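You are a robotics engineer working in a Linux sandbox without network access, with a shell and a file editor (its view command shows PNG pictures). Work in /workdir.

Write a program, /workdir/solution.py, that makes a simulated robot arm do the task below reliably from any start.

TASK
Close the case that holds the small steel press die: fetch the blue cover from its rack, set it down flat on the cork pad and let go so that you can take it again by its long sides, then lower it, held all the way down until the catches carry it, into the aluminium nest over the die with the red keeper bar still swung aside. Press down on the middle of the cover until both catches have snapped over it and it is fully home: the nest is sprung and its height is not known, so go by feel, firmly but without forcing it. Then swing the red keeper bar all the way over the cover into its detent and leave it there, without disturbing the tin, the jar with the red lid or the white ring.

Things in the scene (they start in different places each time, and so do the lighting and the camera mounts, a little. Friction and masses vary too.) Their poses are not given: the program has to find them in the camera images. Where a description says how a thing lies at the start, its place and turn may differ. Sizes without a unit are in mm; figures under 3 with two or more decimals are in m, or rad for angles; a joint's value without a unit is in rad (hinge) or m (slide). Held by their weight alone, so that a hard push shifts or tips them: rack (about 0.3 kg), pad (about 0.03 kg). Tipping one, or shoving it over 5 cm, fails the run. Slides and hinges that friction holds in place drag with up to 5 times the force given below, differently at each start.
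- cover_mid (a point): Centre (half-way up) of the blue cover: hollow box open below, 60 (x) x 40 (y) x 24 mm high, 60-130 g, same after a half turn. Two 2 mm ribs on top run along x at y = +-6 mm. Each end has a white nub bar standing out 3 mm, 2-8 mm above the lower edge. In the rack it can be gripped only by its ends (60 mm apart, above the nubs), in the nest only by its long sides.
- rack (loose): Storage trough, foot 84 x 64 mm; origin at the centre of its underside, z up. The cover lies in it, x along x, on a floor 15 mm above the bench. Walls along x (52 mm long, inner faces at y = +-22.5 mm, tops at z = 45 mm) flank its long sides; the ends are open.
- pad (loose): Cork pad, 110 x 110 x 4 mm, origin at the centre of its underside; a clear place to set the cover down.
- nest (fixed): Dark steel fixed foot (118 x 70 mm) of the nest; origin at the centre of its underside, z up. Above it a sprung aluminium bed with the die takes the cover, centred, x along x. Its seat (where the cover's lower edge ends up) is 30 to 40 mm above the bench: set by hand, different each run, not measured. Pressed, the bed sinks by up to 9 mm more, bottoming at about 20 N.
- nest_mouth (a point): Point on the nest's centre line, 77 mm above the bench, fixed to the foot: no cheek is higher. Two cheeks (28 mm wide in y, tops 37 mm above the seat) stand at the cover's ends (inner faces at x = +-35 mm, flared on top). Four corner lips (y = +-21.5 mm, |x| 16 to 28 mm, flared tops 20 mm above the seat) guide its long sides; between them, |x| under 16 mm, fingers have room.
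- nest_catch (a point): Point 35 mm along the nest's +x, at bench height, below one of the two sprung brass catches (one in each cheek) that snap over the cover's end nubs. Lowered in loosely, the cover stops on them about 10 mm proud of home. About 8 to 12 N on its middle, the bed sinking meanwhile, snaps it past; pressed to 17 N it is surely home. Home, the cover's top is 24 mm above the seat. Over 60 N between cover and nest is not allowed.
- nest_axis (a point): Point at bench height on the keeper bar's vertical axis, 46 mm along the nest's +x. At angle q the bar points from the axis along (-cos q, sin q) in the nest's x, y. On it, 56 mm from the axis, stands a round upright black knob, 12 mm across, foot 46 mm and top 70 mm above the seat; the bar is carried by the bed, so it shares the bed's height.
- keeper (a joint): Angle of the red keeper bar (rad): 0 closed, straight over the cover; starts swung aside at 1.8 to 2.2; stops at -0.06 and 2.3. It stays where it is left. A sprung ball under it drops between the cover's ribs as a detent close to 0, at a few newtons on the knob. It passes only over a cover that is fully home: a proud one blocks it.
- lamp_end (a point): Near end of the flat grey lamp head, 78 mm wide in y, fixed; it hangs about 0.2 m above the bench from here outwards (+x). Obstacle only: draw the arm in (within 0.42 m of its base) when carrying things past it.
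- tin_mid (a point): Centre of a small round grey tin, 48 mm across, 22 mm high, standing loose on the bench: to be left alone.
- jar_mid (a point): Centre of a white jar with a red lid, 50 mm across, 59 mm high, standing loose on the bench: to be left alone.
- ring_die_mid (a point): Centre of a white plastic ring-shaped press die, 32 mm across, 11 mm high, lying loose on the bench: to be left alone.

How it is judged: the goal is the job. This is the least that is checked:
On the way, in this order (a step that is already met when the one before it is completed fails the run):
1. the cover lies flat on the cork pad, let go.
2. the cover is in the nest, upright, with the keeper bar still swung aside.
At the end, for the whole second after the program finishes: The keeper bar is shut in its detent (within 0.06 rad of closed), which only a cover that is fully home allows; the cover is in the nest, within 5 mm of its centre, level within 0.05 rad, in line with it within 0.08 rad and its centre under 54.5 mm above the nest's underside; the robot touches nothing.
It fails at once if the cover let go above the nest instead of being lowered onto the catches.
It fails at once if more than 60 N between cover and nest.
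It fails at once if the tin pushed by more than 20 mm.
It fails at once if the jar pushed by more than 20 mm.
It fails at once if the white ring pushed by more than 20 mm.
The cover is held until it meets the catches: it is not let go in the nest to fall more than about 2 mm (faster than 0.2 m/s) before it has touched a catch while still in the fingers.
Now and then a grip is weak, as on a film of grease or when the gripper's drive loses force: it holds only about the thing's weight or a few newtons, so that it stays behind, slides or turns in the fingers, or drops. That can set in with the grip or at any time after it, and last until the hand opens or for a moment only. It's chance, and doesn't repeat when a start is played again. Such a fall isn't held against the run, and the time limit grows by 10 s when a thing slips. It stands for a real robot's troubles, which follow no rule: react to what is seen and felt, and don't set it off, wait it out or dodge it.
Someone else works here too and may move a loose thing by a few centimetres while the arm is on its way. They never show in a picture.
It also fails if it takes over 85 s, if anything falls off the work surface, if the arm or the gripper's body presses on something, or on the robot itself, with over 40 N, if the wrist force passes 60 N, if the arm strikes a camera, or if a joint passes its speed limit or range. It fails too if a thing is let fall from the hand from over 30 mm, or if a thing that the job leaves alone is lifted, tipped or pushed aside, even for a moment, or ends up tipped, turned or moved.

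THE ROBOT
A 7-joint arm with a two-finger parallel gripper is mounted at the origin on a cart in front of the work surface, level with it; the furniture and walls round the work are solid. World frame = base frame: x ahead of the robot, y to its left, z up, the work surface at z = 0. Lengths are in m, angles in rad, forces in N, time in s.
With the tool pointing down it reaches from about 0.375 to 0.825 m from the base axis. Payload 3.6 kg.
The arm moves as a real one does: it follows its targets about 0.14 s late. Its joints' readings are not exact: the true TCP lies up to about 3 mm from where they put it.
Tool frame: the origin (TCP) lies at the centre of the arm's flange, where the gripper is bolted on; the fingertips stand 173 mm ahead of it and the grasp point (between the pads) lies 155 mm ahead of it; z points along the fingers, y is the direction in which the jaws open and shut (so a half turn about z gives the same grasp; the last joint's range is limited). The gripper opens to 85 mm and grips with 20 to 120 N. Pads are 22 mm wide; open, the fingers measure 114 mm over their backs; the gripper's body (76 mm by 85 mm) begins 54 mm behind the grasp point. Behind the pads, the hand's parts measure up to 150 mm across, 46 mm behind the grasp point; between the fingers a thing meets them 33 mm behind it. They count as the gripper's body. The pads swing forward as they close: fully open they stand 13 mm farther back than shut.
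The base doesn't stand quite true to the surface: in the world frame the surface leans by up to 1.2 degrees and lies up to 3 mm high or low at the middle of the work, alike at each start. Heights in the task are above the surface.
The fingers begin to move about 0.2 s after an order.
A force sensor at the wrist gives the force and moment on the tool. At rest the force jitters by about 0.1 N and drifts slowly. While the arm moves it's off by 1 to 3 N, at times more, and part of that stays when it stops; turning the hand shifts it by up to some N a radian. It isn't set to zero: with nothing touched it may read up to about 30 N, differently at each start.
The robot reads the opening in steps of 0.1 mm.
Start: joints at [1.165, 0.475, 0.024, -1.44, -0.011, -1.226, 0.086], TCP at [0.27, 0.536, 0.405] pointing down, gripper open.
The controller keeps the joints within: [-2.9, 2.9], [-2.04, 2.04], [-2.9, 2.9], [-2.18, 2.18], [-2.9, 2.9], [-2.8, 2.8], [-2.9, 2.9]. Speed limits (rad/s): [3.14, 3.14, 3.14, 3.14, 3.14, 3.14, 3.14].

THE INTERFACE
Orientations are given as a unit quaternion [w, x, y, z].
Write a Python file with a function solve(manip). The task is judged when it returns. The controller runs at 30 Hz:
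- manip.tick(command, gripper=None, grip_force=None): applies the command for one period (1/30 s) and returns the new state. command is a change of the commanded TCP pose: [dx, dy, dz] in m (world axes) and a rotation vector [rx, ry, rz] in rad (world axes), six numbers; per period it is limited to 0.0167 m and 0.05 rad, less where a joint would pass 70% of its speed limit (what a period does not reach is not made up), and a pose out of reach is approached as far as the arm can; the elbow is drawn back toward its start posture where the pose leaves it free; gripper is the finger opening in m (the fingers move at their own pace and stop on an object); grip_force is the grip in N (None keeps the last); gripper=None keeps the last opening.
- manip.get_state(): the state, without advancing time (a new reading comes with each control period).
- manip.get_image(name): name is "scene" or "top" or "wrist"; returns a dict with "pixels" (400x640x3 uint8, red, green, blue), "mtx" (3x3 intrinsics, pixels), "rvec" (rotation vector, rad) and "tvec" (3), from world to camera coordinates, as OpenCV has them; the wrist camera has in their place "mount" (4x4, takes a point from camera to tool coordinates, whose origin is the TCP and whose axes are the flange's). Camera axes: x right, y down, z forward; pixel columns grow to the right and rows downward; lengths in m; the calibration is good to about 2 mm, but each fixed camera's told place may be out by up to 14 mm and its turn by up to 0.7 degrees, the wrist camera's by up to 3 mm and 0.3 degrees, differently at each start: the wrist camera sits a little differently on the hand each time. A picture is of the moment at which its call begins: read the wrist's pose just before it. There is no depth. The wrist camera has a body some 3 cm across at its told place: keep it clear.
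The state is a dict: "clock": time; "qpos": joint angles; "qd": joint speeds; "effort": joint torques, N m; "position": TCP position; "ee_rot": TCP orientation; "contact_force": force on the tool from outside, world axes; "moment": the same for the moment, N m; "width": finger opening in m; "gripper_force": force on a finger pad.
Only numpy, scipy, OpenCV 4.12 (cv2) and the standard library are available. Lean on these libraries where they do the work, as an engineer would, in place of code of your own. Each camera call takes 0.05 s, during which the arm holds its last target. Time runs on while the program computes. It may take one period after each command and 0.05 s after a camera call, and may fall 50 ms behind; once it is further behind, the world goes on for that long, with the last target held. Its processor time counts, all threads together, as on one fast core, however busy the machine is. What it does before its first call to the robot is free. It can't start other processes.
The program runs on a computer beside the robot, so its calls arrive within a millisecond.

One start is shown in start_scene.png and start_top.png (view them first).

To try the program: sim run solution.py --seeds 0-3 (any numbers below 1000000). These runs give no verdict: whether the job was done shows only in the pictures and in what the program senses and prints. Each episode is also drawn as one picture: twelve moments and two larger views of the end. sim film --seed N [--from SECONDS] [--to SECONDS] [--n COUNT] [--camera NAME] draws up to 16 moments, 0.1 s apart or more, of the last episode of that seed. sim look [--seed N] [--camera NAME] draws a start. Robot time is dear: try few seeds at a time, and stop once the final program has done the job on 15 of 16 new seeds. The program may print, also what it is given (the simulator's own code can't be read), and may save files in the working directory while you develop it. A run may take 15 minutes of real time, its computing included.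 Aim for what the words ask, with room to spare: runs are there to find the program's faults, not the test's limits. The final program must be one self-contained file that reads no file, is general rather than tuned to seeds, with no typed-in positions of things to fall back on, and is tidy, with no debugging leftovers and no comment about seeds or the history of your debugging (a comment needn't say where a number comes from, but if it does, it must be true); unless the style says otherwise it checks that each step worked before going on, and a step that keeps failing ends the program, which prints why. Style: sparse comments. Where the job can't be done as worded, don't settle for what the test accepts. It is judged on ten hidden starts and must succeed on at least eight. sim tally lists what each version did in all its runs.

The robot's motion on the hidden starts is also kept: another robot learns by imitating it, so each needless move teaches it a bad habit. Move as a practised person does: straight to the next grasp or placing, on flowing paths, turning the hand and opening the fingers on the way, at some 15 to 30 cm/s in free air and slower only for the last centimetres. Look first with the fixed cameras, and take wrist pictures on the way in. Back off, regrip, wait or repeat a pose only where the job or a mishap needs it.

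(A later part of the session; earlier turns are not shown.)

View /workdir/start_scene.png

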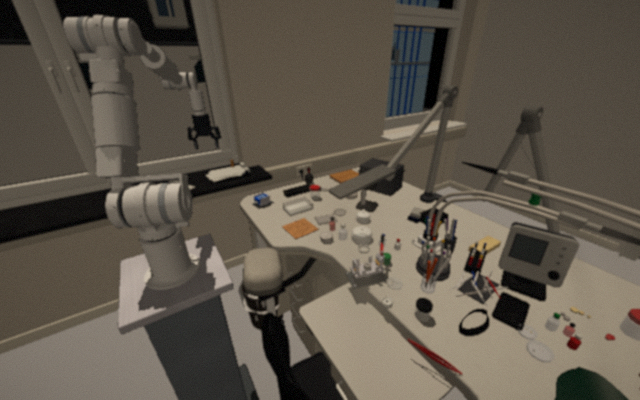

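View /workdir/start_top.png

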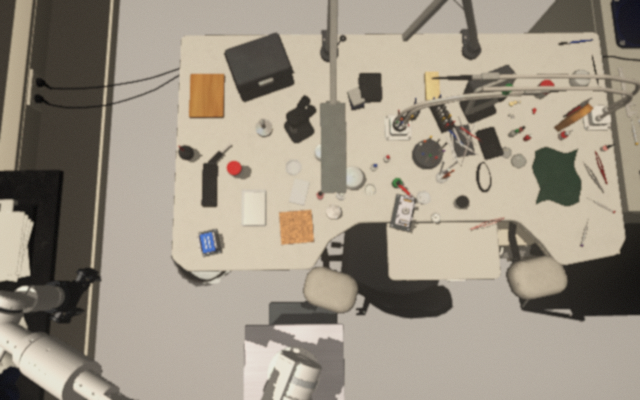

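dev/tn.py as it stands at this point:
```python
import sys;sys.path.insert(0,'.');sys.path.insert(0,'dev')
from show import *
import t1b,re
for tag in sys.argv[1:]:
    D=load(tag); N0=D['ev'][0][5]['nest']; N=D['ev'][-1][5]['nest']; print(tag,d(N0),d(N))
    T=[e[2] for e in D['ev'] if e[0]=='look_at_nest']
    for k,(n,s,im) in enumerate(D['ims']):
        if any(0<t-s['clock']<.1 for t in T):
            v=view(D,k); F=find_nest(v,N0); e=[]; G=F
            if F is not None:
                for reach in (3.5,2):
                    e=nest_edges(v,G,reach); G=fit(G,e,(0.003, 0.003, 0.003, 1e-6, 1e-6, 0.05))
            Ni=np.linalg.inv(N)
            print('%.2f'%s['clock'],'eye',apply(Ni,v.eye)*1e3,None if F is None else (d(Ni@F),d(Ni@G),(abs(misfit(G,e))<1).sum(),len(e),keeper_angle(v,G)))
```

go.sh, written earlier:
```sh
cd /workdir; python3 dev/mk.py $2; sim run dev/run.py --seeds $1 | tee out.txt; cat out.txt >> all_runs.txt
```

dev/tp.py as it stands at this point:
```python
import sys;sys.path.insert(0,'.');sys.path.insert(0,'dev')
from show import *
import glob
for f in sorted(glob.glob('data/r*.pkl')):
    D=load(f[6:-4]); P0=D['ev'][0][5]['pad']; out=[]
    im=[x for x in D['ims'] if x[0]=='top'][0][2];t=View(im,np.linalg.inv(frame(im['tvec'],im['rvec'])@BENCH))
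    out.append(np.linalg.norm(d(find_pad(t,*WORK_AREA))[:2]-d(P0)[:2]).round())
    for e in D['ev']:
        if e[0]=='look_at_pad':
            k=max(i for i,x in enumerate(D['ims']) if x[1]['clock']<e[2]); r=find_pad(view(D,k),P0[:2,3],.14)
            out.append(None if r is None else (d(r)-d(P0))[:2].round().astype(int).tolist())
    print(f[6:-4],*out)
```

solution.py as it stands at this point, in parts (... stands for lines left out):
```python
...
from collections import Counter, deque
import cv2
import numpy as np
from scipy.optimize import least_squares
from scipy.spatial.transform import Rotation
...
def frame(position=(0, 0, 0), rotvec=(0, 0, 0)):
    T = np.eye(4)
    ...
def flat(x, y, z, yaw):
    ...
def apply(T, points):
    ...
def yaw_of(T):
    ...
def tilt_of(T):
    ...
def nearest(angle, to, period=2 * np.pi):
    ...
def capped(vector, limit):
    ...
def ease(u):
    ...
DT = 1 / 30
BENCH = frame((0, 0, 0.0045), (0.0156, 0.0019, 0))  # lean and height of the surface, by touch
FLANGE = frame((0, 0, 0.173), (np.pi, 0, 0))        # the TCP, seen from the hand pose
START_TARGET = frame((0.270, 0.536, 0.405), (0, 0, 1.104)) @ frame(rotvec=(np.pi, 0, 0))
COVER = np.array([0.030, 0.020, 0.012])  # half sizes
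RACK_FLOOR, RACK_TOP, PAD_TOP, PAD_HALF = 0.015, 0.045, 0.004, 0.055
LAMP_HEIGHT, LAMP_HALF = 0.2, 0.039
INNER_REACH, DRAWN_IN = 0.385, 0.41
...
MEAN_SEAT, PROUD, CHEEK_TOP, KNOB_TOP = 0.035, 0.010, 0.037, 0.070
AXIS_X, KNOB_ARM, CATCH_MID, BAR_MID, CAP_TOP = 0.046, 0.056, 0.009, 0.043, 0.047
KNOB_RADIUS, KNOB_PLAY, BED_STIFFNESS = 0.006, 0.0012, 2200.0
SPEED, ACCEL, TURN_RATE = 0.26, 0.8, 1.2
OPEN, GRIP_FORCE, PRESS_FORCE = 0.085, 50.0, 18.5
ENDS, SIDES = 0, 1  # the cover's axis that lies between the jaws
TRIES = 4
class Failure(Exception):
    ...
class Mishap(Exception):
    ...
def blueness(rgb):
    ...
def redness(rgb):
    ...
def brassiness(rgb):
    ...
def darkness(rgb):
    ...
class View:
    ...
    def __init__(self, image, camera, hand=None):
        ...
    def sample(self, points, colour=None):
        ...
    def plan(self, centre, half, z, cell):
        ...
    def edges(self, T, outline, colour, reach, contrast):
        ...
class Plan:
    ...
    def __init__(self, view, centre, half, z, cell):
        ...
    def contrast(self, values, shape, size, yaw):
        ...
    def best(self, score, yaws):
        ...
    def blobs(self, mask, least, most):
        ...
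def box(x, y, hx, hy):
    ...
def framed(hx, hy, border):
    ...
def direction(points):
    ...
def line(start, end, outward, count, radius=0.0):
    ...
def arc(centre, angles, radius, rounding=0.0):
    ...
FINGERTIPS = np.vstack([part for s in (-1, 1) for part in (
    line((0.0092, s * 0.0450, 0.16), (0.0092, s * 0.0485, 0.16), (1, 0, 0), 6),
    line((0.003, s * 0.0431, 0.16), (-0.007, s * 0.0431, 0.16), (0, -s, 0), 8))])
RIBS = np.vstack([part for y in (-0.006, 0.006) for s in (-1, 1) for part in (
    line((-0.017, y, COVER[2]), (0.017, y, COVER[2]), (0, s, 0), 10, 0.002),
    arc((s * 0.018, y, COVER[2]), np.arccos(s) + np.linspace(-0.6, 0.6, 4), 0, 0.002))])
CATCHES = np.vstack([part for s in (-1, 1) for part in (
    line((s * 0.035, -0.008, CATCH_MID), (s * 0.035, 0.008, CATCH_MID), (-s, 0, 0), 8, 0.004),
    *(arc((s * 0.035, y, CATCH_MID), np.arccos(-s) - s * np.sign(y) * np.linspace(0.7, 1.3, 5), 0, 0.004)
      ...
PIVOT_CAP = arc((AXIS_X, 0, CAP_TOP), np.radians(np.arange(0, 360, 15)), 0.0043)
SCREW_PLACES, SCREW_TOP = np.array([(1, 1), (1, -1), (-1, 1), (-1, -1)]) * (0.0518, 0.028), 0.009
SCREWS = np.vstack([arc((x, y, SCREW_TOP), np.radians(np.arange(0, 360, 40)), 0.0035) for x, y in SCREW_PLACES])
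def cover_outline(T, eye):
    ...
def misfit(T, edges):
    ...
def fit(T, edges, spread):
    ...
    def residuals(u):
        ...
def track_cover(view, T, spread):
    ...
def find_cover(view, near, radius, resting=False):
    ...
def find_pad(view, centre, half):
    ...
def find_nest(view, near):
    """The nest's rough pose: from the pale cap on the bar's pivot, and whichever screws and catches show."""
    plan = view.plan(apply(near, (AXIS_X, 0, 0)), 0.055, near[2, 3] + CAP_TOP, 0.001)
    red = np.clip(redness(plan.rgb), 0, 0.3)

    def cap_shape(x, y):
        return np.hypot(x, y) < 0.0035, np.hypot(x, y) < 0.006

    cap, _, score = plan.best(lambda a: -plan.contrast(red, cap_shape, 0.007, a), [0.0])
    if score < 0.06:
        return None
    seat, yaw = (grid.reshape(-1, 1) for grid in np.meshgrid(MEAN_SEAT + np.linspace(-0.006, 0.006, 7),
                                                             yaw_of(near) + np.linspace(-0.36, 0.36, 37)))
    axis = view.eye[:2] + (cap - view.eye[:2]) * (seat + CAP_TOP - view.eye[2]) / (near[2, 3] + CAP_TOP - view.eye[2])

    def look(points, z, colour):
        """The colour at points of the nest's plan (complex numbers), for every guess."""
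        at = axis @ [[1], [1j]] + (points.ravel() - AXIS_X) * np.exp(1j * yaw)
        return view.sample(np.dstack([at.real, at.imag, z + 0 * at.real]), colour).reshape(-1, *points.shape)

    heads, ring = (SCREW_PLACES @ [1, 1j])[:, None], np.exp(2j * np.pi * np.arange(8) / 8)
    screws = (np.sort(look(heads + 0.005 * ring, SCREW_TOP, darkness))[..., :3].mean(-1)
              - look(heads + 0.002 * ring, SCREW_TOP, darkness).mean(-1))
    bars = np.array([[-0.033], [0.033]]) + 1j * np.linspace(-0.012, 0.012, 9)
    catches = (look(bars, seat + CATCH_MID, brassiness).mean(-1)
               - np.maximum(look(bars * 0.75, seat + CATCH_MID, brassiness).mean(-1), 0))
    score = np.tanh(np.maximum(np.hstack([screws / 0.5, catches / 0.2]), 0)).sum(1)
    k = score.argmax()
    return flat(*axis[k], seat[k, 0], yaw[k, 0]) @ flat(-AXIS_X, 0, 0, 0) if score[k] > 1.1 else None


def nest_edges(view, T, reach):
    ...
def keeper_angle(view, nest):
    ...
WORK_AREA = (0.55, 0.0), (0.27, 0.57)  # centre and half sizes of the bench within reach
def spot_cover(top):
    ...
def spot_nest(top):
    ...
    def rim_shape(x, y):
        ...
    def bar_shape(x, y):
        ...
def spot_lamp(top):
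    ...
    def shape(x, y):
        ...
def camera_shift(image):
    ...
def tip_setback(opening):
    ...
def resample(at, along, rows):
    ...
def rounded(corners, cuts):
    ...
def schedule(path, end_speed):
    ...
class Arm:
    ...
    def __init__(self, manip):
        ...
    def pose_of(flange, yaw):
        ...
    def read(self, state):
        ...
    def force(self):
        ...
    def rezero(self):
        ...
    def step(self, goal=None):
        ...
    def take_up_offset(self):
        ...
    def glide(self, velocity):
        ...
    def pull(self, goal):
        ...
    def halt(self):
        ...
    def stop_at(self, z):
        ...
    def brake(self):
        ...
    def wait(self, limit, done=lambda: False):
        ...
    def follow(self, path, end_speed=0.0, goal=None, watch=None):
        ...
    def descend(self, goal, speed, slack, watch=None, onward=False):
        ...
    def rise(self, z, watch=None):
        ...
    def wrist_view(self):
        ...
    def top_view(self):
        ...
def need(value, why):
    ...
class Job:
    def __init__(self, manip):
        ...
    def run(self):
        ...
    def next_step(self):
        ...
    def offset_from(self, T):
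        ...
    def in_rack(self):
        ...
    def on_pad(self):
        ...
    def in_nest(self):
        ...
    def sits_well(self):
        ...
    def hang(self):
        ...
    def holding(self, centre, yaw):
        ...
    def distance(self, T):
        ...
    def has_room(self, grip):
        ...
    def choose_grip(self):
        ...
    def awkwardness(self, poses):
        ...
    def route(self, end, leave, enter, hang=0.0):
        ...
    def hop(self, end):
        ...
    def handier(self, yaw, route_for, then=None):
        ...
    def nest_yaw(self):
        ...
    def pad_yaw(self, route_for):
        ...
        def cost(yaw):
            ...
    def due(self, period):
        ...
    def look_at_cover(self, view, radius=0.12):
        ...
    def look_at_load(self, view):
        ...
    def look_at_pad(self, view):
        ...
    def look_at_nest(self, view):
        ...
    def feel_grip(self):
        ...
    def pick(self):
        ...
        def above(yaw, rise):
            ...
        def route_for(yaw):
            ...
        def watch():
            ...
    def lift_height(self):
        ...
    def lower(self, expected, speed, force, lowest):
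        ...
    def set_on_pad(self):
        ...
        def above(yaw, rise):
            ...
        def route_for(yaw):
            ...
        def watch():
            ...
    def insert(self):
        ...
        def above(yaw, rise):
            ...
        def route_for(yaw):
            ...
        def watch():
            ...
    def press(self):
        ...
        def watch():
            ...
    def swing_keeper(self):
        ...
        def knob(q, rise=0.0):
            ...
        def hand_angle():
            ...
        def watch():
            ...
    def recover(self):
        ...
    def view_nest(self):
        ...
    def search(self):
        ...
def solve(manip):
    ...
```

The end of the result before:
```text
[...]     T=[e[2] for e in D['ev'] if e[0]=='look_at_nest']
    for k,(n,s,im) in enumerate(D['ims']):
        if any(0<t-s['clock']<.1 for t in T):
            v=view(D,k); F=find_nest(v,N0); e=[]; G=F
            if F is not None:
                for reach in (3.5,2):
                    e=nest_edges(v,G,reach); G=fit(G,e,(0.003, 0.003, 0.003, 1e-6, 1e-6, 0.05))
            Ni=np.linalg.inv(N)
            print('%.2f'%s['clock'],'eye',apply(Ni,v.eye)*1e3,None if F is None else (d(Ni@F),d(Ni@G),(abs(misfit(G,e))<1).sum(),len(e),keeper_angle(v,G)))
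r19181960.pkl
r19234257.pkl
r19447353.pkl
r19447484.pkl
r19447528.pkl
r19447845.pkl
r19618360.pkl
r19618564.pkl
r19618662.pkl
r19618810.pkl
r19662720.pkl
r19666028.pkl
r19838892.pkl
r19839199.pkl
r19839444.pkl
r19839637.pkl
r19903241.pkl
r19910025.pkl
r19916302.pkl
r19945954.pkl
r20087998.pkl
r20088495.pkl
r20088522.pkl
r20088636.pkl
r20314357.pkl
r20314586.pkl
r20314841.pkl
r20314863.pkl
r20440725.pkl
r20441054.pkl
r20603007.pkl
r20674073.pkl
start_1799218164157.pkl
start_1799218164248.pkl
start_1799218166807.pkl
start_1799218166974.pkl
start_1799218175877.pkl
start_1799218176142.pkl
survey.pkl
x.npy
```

```bash
cd /workdir && cat -n solution.py | sed -n 1000,1070p; python3 dev/tn.py 20603007 19839637 19618810 19447484; cat dev/go.sh; cat dev/show.py
```

```text
  1000	            arm.step(knob(q))
  1001	            if np.linalg.norm(arm.force) > 28 or sense * q < -0.15:
  1002	                arm.halt()
  1003	                self.home = False
  1004	                raise Mishap("the keeper bar is blocked")
  1005	        arm.goal = knob(hand_angle())
  1006	        arm.opening = 0.03
  1007	        arm.wait(0.6, lambda: arm.width > 0.016)
  1008	        arm.rise(knob(0, 0.04)[2])
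  1009	        self.keeper = keeper_angle(arm.wrist_view(), self.nest)
  1010	        if self.keeper is None or abs(self.keeper) > 0.04:
  1011	            raise Mishap("the keeper bar is not seen in its detent")
  1012	        self.shut = True
  1013	
  1014	    # ---- after a mishap
  1015	
  1016	    def recover(self):
  1017	        arm = self.arm
  1018	        if self.held is None:
  1019	            arm.opening = 0.032 if self.nested else OPEN
  1020	        arm.brake()
  1021	        if self.nested:
  1022	            self.view_nest()
  1023	            self.keeper = keeper_angle(arm.wrist_view(), self.nest)
  1024	        elif self.held is None:
  1025	            self.search()
  1026	        else:
  1027	            self.look_at_load(arm.wrist_view())
  1028	            if self.distance(self.nest) < 0.1 and self.sits_well():
  1029	                self.view_nest()
  1030	                self.nest_sights = []
  1031	                self.look_at_nest(arm.wrist_view())
  1032	        self.upset = False
  1033	
  1034	    def view_nest(self):
  1035	        """Up and back to where the wrist camera sees the whole nest past the hand."""
  1036	        arm = self.arm
  1037	        yaw = self.nest_yaw()
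  1038	        end = np.r_[apply(flat(*self.nest[:3, 3], yaw), (-0.055, 0, KNOB_TOP + 0.03)), yaw]
  1039	        arm.follow(self.route(end, end[2] - 0.015, end[2]))
  1040	        arm.wait(0.2)
  1041	
  1042	    def search(self):
  1043	        """Find the cover again, wherever it came to lie."""
  1044	        arm = self.arm
  1045	        self.resting = False
  1046	        self.cover = flat(*self.cover[:2, 3], COVER[2], 0)
  1047	        arm.rise(0.13 if self.distance(self.nest) < 0.15 else 0.06)
  1048	        arm.wait(0.6, lambda: arm.width > 0.075)
  1049	        if not self.look_at_cover(arm.wrist_view(), 0.15):
  1050	            # From higher up, and a little to the base's side, so that the hand hides less.
  1051	            end = np.r_[self.cover[:2, 3] * min(0.92, DRAWN_IN / np.linalg.norm(self.cover[:2, 3])), 0.17, arm.goal[3]]
  1052	            arm.follow(self.route(end, 0.13, 0.17))
  1053	            if not self.look_at_cover(arm.wrist_view(), 0.25):
  1054	                raise Failure("the cover is lost, or does not lie with its top up")
  1055	        floor = RACK_FLOOR if self.in_rack() else PAD_TOP if self.on_pad() else None
  1056	        if floor is not None and tilt_of(self.cover) < 0.08:
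  1057	            self.cover, self.resting = flat(*self.cover[:2, 3], floor + COVER[2], yaw_of(self.cover)), True
  1058	        self.nested = self.staged and self.in_nest()
  1059	        self.staged = self.staged or self.on_pad()
  1060	
  1061	
  1062	def solve(manip):
  1063	    try:
  1064	        Job(manip).run()
  1065	        print("The case is closed.")
  1066	    except Failure as why:
  1067	        print("Stopped:", why)
20603007 [ 484. -366.   35.  -12.    0.] [ 504.8 -376.4   36.4  -14.8    0. ]
0.017 11.73 eye [-67.1 140.7 210.2] None
0.032 11.95 eye [-33.7 112.1 227.3] None
0.146 12.17 eye [ -1.4  74.7 233.3] None
0.107 12.38 eye [ 26.9  48.2 229.4] None
0.192 13.58 eye [ -3.8  27.8 240.9] (array([-0.4,  0.1, -1.4,  0.5,  0. ]), array([-0.3,  0.1,  0.4,  0.1,  0. ]), np.int64(83), 87, np.float64(1.9459388107804223))
0.186 13.67 eye [ -3.9  27.8 240.7] (array([-0.4,  0.1, -1.4,  0.5,  0. ]), array([-0.4,  0.1,  0.6,  0.1,  0. ]), np.int64(83), 85, np.float64(1.9454495973048407))
0.169 13.98 eye [ -2.9  27.1 253.3] (array([ 0.3,  0.6,  0.6, -0.6,  0. ]), array([ 0.4,  0.1,  2.6, -0. ,  0. ]), np.int64(80), 84, np.float64(1.969448498301348))
0.106 14.30 eye [ 41.8  23.8 249. ] None
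0.175 14.62 eye [ 72.6  21.5 210.8] None
19839637 [ 480. -322.   35.  -24.    0.] [ 505.4 -328.    37.4  -19.5    0. ]
0.014 9.75 eye [-86.2 111.3 234.7] None
0.015 9.97 eye [-51.8  74.4 235.1] None
0.115 10.18 eye [-11.7  50.5 234.1] None
0.127 10.40 eye [ 21.2  28.1 228.2] (array([-0.1, -0.6, -8.4,  0.1,  0. ]), array([ 0.5, -0.1,  1.5, -0.3,  0. ]), np.int64(58), 70, np.float64(1.8296094778488916))
0.166 10.72 eye [ 56.8  15.3 208.1] (array([-0.5,  0.8,  3.6,  0.1,  0. ]), array([-0.8, -0.7, -4.8,  0.8,  0. ]), np.int64(49), 55, np.float64(1.8260758157963108))
19618810 [436. -30.  35.  12.   0.] [433.3 -26.8  39.5  11.7   0. ]
0.167 12.81 eye [101.2 184.7 228.5] (array([ 2.2,  0.5, -0.5,  0.3,  0. ]), array([ 2.2, -0.1,  0.4,  0.3,  0. ]), np.int64(57), 62, np.float64(2.034153984441918))
0.137 12.99 eye [ 94.3 138.5 228.7] (array([ 1.1, -0.3, -0.5,  0.3,  0. ]), array([ 1.6, -0.2,  0.5,  0.3,  0. ]), np.int64(56), 57, np.float64(2.0654727701949764))
0.165 13.18 eye [ 86.3  89.1 228.2] (array([ 1.1, -0.4, -0.5,  0.3,  0. ]), array([ 1. , -0.3,  0.4,  0.1,  0. ]), np.int64(50), 55, np.float64(2.1095974698713187))
0.159 13.36 eye [ 78.7  43.  222. ] (array([-0.1, -1.6, -2.5,  1.5,  0. ]), array([ 0.4,  0.1,  1.8, -0.4,  0. ]), np.int64(46), 49, np.float64(2.107437589707403))
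0.205 14.62 eye [ 19.8  21.1 236.4] (array([ 0.4, -0.2, -2.5,  0.3,  0. ]), array([0. , 0. , 0.1, 0. , 0. ]), np.int64(87), 88, np.float64(2.1195706537281187))
0.207 14.71 eye [ 19.4  20.5 236.2] (array([ 0.7, -0.4, -4.5,  0.3,  0. ]), array([-0. ,  0. , -0.3, -0. ,  0. ]), np.int64(89), 89, np.float64(2.1189944843022976))
0.203 15.03 eye [ 20.1  18.8 250.5] (array([-0.1,  0.2,  1.5,  0.3,  0. ]), array([-0.1,  0.1,  0.3, -0. ,  0. ]), np.int64(91), 93, np.float64(2.1187175040450335))
0.175 15.34 eye [ 59.2  22.  251.9] None
19447484 [444. 274.  35. -24.   0.] [436.1 265.5  39.7 -22.4   0. ]
0.170 12.06 eye [ 142.8 -123.9  230.7] (array([-0.8, -1.6,  1.3,  0.7,  0. ]), array([-0.6, -0.7,  1.5,  0.1,  0. ]), np.int64(56), 58, np.float64(1.891169521496515))
0.179 12.24 eye [127.7 -86.6 232.4] (array([-0. ,  0. ,  1.3, -0.5,  0. ]), array([-0.2, -0.5,  1.5,  0.2,  0. ]), np.int64(49), 52, np.float64(1.893714953045702))
0.159 12.43 eye [107.9 -39.  231.6] (array([-0.3,  0.6,  1.3, -0.5,  0. ]), array([-0.2,  0.3,  1.6,  0.1,  0. ]), np.int64(52), 55, np.float64(1.888085348784113))
0.159 12.61 eye [ 89.4   5.2 222.9] (array([-0. ,  1.4, -0.7, -0.5,  0. ]), array([-0.5,  1.8, -0.3, -1.5,  0. ]), np.int64(38), 47, np.float64(1.8558972781649556))
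0.194 13.88 eye [ 23.4  33.6 238.7] (array([-0. , -0. ,  1.3,  0.7,  0. ]), array([-0.1,  0.1,  0.4,  0. ,  0. ]), np.int64(88), 88, np.float64(1.8821942139535017))
0.191 13.96 eye [ 23.5  33.3 238.5] (array([-0. , -0. ,  1.3,  0.7,  0. ]), array([-0.1,  0.1,  0.3,  0. ,  0. ]), np.int64(89), 89, np.float64(1.8832212738728926))
0.195 14.28 eye [ 26.   31.2 252.8] (array([ 0.5,  0.2, -2.7, -0.5,  0. ]), array([0.2, 0.1, 0.7, 0.1, 0. ]), np.int64(92), 94, np.float64(1.8843090481949636))
0.183 14.59 eye [ 65.6  22.9 256. ] (array([ 0.8,  0.1, -2.7, -0.5,  0. ]), array([ 0.5, -0.2,  1.3,  0.1,  0. ]), np.int64(55), 56, np.float64(1.875269075187966))
cd /workdir; python3 dev/mk.py $2; sim run dev/run.py --seeds $1 | tee out.txt; cat out.txt >> all_runs.txt
import sys;sys.path.insert(0,'.');sys.path.insert(0,'dev')
from solution import *
from plot import plot
import pickle
np.set_printoptions(precision=1,suppress=True,linewidth=220)
def d(T): return None if T is None else np.r_[T[:3,3]*1e3,np.degrees(yaw_of(T)),np.degrees(tilt_of(T))]
def load(tag): return pickle.load(open('data/r%s.pkl'%tag,'rb'))
def fl(s): return np.linalg.inv(BENCH)@frame(s['position'],Rotation.from_quat(s['ee_rot'],scalar_first=True).as_rotvec())
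def view(D,k):
    n,s,im=D['ims'][k]; v=View(im,fl(s)@frame(D['ev'][0][7])@im['mount']); v.hand=fl(s)@np.linalg.inv(FLANGE); return v
if __name__=='__main__':
    D=load(sys.argv[1]); t0,t1=(float(a) for a in sys.argv[2:4]) if len(sys.argv)>3 else (0,999)
    print('shift',D['ev'][0][7]*1e3,'lamp',D['ev'][0][5]['lamp']*1e3)
    for n,a,b,r,c,S,p,_ in D['ev']:
        if not t0<=b<=t1: continue
        key={'look_at_cover':'cover','look_at_load':'held','look_at_pad':'pad','look_at_nest':'nest'}.get(n,'cover')
        print('%5.2f %5.2f %-14s'%(a,b,n),r,'%dms'%(c*1e3),key,d(S[key]),'hand',p*[1e3,1e3,1e3,57.3],S['keeper'] if key=='nest' else '')
    L=[l for l in D['log'] if t0<=l[0]['clock']<=t1]; t=np.array([l[0]['clock'] for l in L])
    G=np.array([l[1] for l in L]); P=np.array([Arm.pose_of(fl(l[0]),l[1][3]) for l in L])
    Gd=resample(t-.115,t,G); F=np.array([BENCH[:3,:3].T@l[0]['contact_force']-l[3] for l in L])
    V=np.gradient(P,t,axis=0)
    plot([('xy',t,P[:,:2]),('z',t,np.c_[P[:,2],G[:,2]]*1e3),('yaw',t,P[:,3]),('speed',t,np.linalg.norm(V[:,:3],axis=1)),('err',t,np.clip((P-Gd)*[1e3,1e3,1e3,57.3],-5,5)),('F',t,F),('w,sq',t,[(l[0]['width']*1e3,l[0]['gripper_force']) for l in L])],'pics/p.png',H=200)
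    I=[]
    for n,s,im in D['ims']:
        if n=='wrist' and t0<=s['clock']<=t1:
            x=cv2.resize(im['pixels'][:,70:570],None,fx=.6,fy=.6,interpolation=cv2.INTER_AREA); cv2.putText(x,'%.2f'%s['clock'],(3,14),0,.5,(255,255,0)); I.append(x)
    while len(I)%6: I.append(I[0]*0)
    if I: cv2.imwrite('pics/w.png',np.vstack([np.hstack(I[i:i+6]) for i in range(0,len(I),6)])[...,::-1])
```

```bash
cd /workdir && cat dev/t1b.py; grep -n print solution.py; cat dev/mk.py
```

```text
import solution as so
_b=so.Plan.best
def best(self,*a):
    r=_b(self,*a); print('%.3f'%r[2],end=' '); return r
so.Plan.best=best
614:                print(f"{step.__name__}: {why}")
1065:        print("The case is closed.")
1067:        print("Stopped:", why)
# builds dev/run.py = solution + recorder
s=open('/workdir/solution.py').read()
import sys
s+='\n_FAULT=%s\n'%(sys.argv[1] if len(sys.argv)>1 else 'None')
s+='''

import pickle as _pk, time as _t, traceback as _tb
_solve=solve
_ev=[]
class _Rec:
    def __init__(s,m): s.m=m; s.log=[]; s.ims=[]; s.job=None; s.n=0; s.t0=None
    def get_state(s): return s.m.get_state()
    def tick(s,c,g=None,f=None):
        j=s.job
        if _FAULT and j.held is not None and s.n<4 and j.grip==_FAULT[0]:
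            s.t0=s.t0 or j.arm.clock
            if j.arm.clock>s.t0+_FAULT[1]: s.n+=1; g=2*COVER[j.grip]+.006
        r=s.m.tick(c,g,f); a=s.job.arm
        s.log.append((r,a.goal.copy(),g,a.zero.copy())); return r
    def get_image(s,n):
        st=s.m.get_state(); im=s.m.get_image(n); s.ims.append((n,st,im)); return im
def _wrap(name):
    f=getattr(Job,name)
    def g(self,*a,**k):
        t0=self.arm.clock; c=_t.process_time(); r=None
        try:
            r=f(self,*a,**k); return r
        except Exception as e:
            r=repr(e); raise
        finally:
            _ev.append((name,t0,self.arm.clock,r,_t.process_time()-c,{k:getattr(self,k,None) for k in ('cover','held','pad','nest','keeper','lamp')},self.arm.pose.copy(),self.arm.camera_shift))
    g.__name__=name; setattr(Job,name,g)
for _n in dir(Job):
    if _n.startswith('look_') or _n in ('pick','set_on_pad','insert','press','swing_keeper','recover','lower','search'): _wrap(_n)
if _FAULT and _FAULT[0]==9:
    _ln=Job.look_at_nest; _rc=Job.recover
    def _l(self,v):
        if getattr(self,'_true',None) is not None: self.nest=self._true; self._true=None
        _ln(self,v)
        if self.nest_sights and not getattr(self,'_off',0): self._true=self.nest; self.nest=self.nest@flat(*_FAULT[1])
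    def recover(self):
        self._off=1; _rc(self)
    Job.look_at_nest=_l; Job.recover=recover
_init=Job.__init__
def _i(self,m):
    m.job=self; _init(self,m)
Job.__init__=_i
def solve(m):
    r=_Rec(m); tag='%d'%(int(_t.time()*1000)%10**8); print('rec',tag)
    try: _solve(r)
    except Exception: print(_tb.format_exc())
    _pk.dump(dict(log=r.log,ims=r.ims,ev=_ev),open('/workdir/data/r%s.pkl'%tag,'wb'))
'''
open('/workdir/dev/run.py','w').write(s)
```

```bash
cd /workdir && cp solution.py dev/prev_solution.py && python3 - <<'E'
s=open('solution.py').read()
old='''    red = np.clip(redness(plan.rgb), 0, 0.3)

    def cap_shape(x, y):
        return np.hypot(x, y) < 0.0035, np.hypot(x, y) < 0.006

    cap, _, score = plan.best(lambda a: -plan.contrast(red, cap_shape, 0.007, a), [0.0])
'''
new='''    red = np.clip(redness(plan.rgb), 0, 0.3)

    def cap_shape(x, y):
        return np.hypot(x, y) < 0.0035, np.hypot(x, y) < 0.006

    pale = plan.contrast(darkness(plan.rgb), cap_shape, 0.007, 0.0) < 0  # unlike the knob
    cap, _, score = plan.best(lambda a: -plan.contrast(red, cap_shape, 0.007, a) * pale, [0.0])
'''
assert old in s
open('solution.py','w').write(s.replace(old,new))
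E
cat > dev/tn2.py <<'E'
import sys;sys.path.insert(0,'.');sys.path.insert(0,'dev')
from show import *
import prev_solution as ps, glob
tot=[0,0,0]
for f in sorted(glob.glob('data/r*.pkl')):
    tag=f[6:-4]
    try: D=load(tag); N0=D['ev'][0][5]['nest']; N=D['ev'][-1][5]['nest']; D['ev'][0][7]
    except Exception: continue
    T=[e[2] for e in D['ev'] if e[0]=='look_at_nest']
    if not T: continue
    row=['','']
    for k,(n,s,im) in enumerate(D['ims']):
        if n=='wrist' and any(0<t-s['clock']<.1 for t in T):
            for j,fn in enumerate((ps.find_nest,find_nest)):
                v=view(D,k); 
                if j==0: v=ps.View(im,v.camera)
                F=fn(v,N0); c='.'
                if F is not None:
                    G=F; c='x'; v=view(D,k)
                    for reach in (3.5,2):
                        e=nest_edges(v,G,reach)
                        if len(e)<20: break
                        G=fit(G,e,(0.003, 0.003, 0.003, 1e-6, 1e-6, 0.05))
                    else:
                        if (abs(misfit(G,e))<1).sum()>=44: c='O' if np.linalg.norm((G-N)[:2,3])<.004 else '!'
                row[j]+=c; tot[j]+=c=='O'
            tot[2]+=1
    print(tag,row[0].ljust(24),row[1].ljust(24),'' if row[0]==row[1] else '<')
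print(tot)
E
python3 dev/tn2.py
```

```text
19234257 .OO                      .OO                      
19447353 ..OO                     ..OO                     
19447484 OOOxOOOO                 OOOxOOOO                 
19447528 OOO                      OOO                      
19447845 .OO                      .OO                      
19618360 OOO                      OOO                      
19618564 OOO                      OOO                      
19618662 .OO                      .OO                      
19618810 OOOOOOO.                 OOOOOOOO                 <
19662720 ..Ox                     ..Ox                     
19666028 .OO                      ..O                      <
19838892 OOO                      OOO                      
19839199 OOO                      OOO                      
19839444 OOO                      OOO                      
19839637 ...OO                    ..OOO                    <
19903241 .OO                      ..O                      <
19910025 .OO                      .OO                      
19916302 ..OO                     ..OO                     
19945954 OO.                      OO.                      
20087998 OO                       OO                       
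20088636 OO..O...                 OO..O...                 
20441054 OO..                     OO!O                     <
20603007 ....OOO..                ....OOO..                
20674073 OOO.OOOO.                OOO.OOOO.                
[70, 71, 104]
```

```bash
cd /workdir && cat > dev/tn3.py <<'E'
import sys;sys.path.insert(0,'.');sys.path.insert(0,'dev')
from show import *
I=[]
for tag,idx in (('20603007',(2,3,7,8)),('19666028',(1,)),('19903241',(1,)),('20441054',(2,3)),('20088636',(2,3,5,6))):
    D=load(tag); N0=D['ev'][0][5]['nest']; N=D['ev'][-1][5]['nest']
    T=[e[2] for e in D['ev'] if e[0]=='look_at_nest']
    K=[k for k,(n,s,im) in enumerate(D['ims']) if n=='wrist' and any(0<t-s['clock']<.1 for t in T)]
    for i in idx:
        v=view(D,K[i]); plan=v.plan(apply(N0,(AXIS_X,0,0)),0.055,N0[2,3]+CAP_TOP,0.001)
        red=np.clip(redness(plan.rgb),0,.3)
        sh=lambda x,y:(np.hypot(x,y)<.0035,np.hypot(x,y)<.006)
        sc=-plan.contrast(red,sh,.007,0); dk=plan.contrast(darkness(plan.rgb),sh,.007,0)
        x=cv2.resize(np.clip(plan.rgb*1.3,0,255).astype(np.uint8),None,fx=3.6,fy=3.6)
        a=np.unravel_index(sc.argmax(),sc.shape); b=np.unravel_index((sc*(dk<0)).argmax(),sc.shape)
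        cv2.circle(x,(int(a[1]*3.6),int(a[0]*3.6)),20,(255,255,0)); cv2.circle(x,(int(b[1]*3.6),int(b[0]*3.6)),16,(0,255,0))
        cv2.putText(x,'%s %d  %.2f %.2f | %.2f %.2f'%(tag,i,sc[a],dk[a],sc[b],dk[b]),(3,14),0,.45,(255,255,0)); I.append(x)
cv2.imwrite('pics/n.png',np.vstack([np.hstack(I[i:i+4]) for i in range(0,12,4)])[...,::-1])
E
python3 dev/tn3.py
```

View /workdir/pics/n.png

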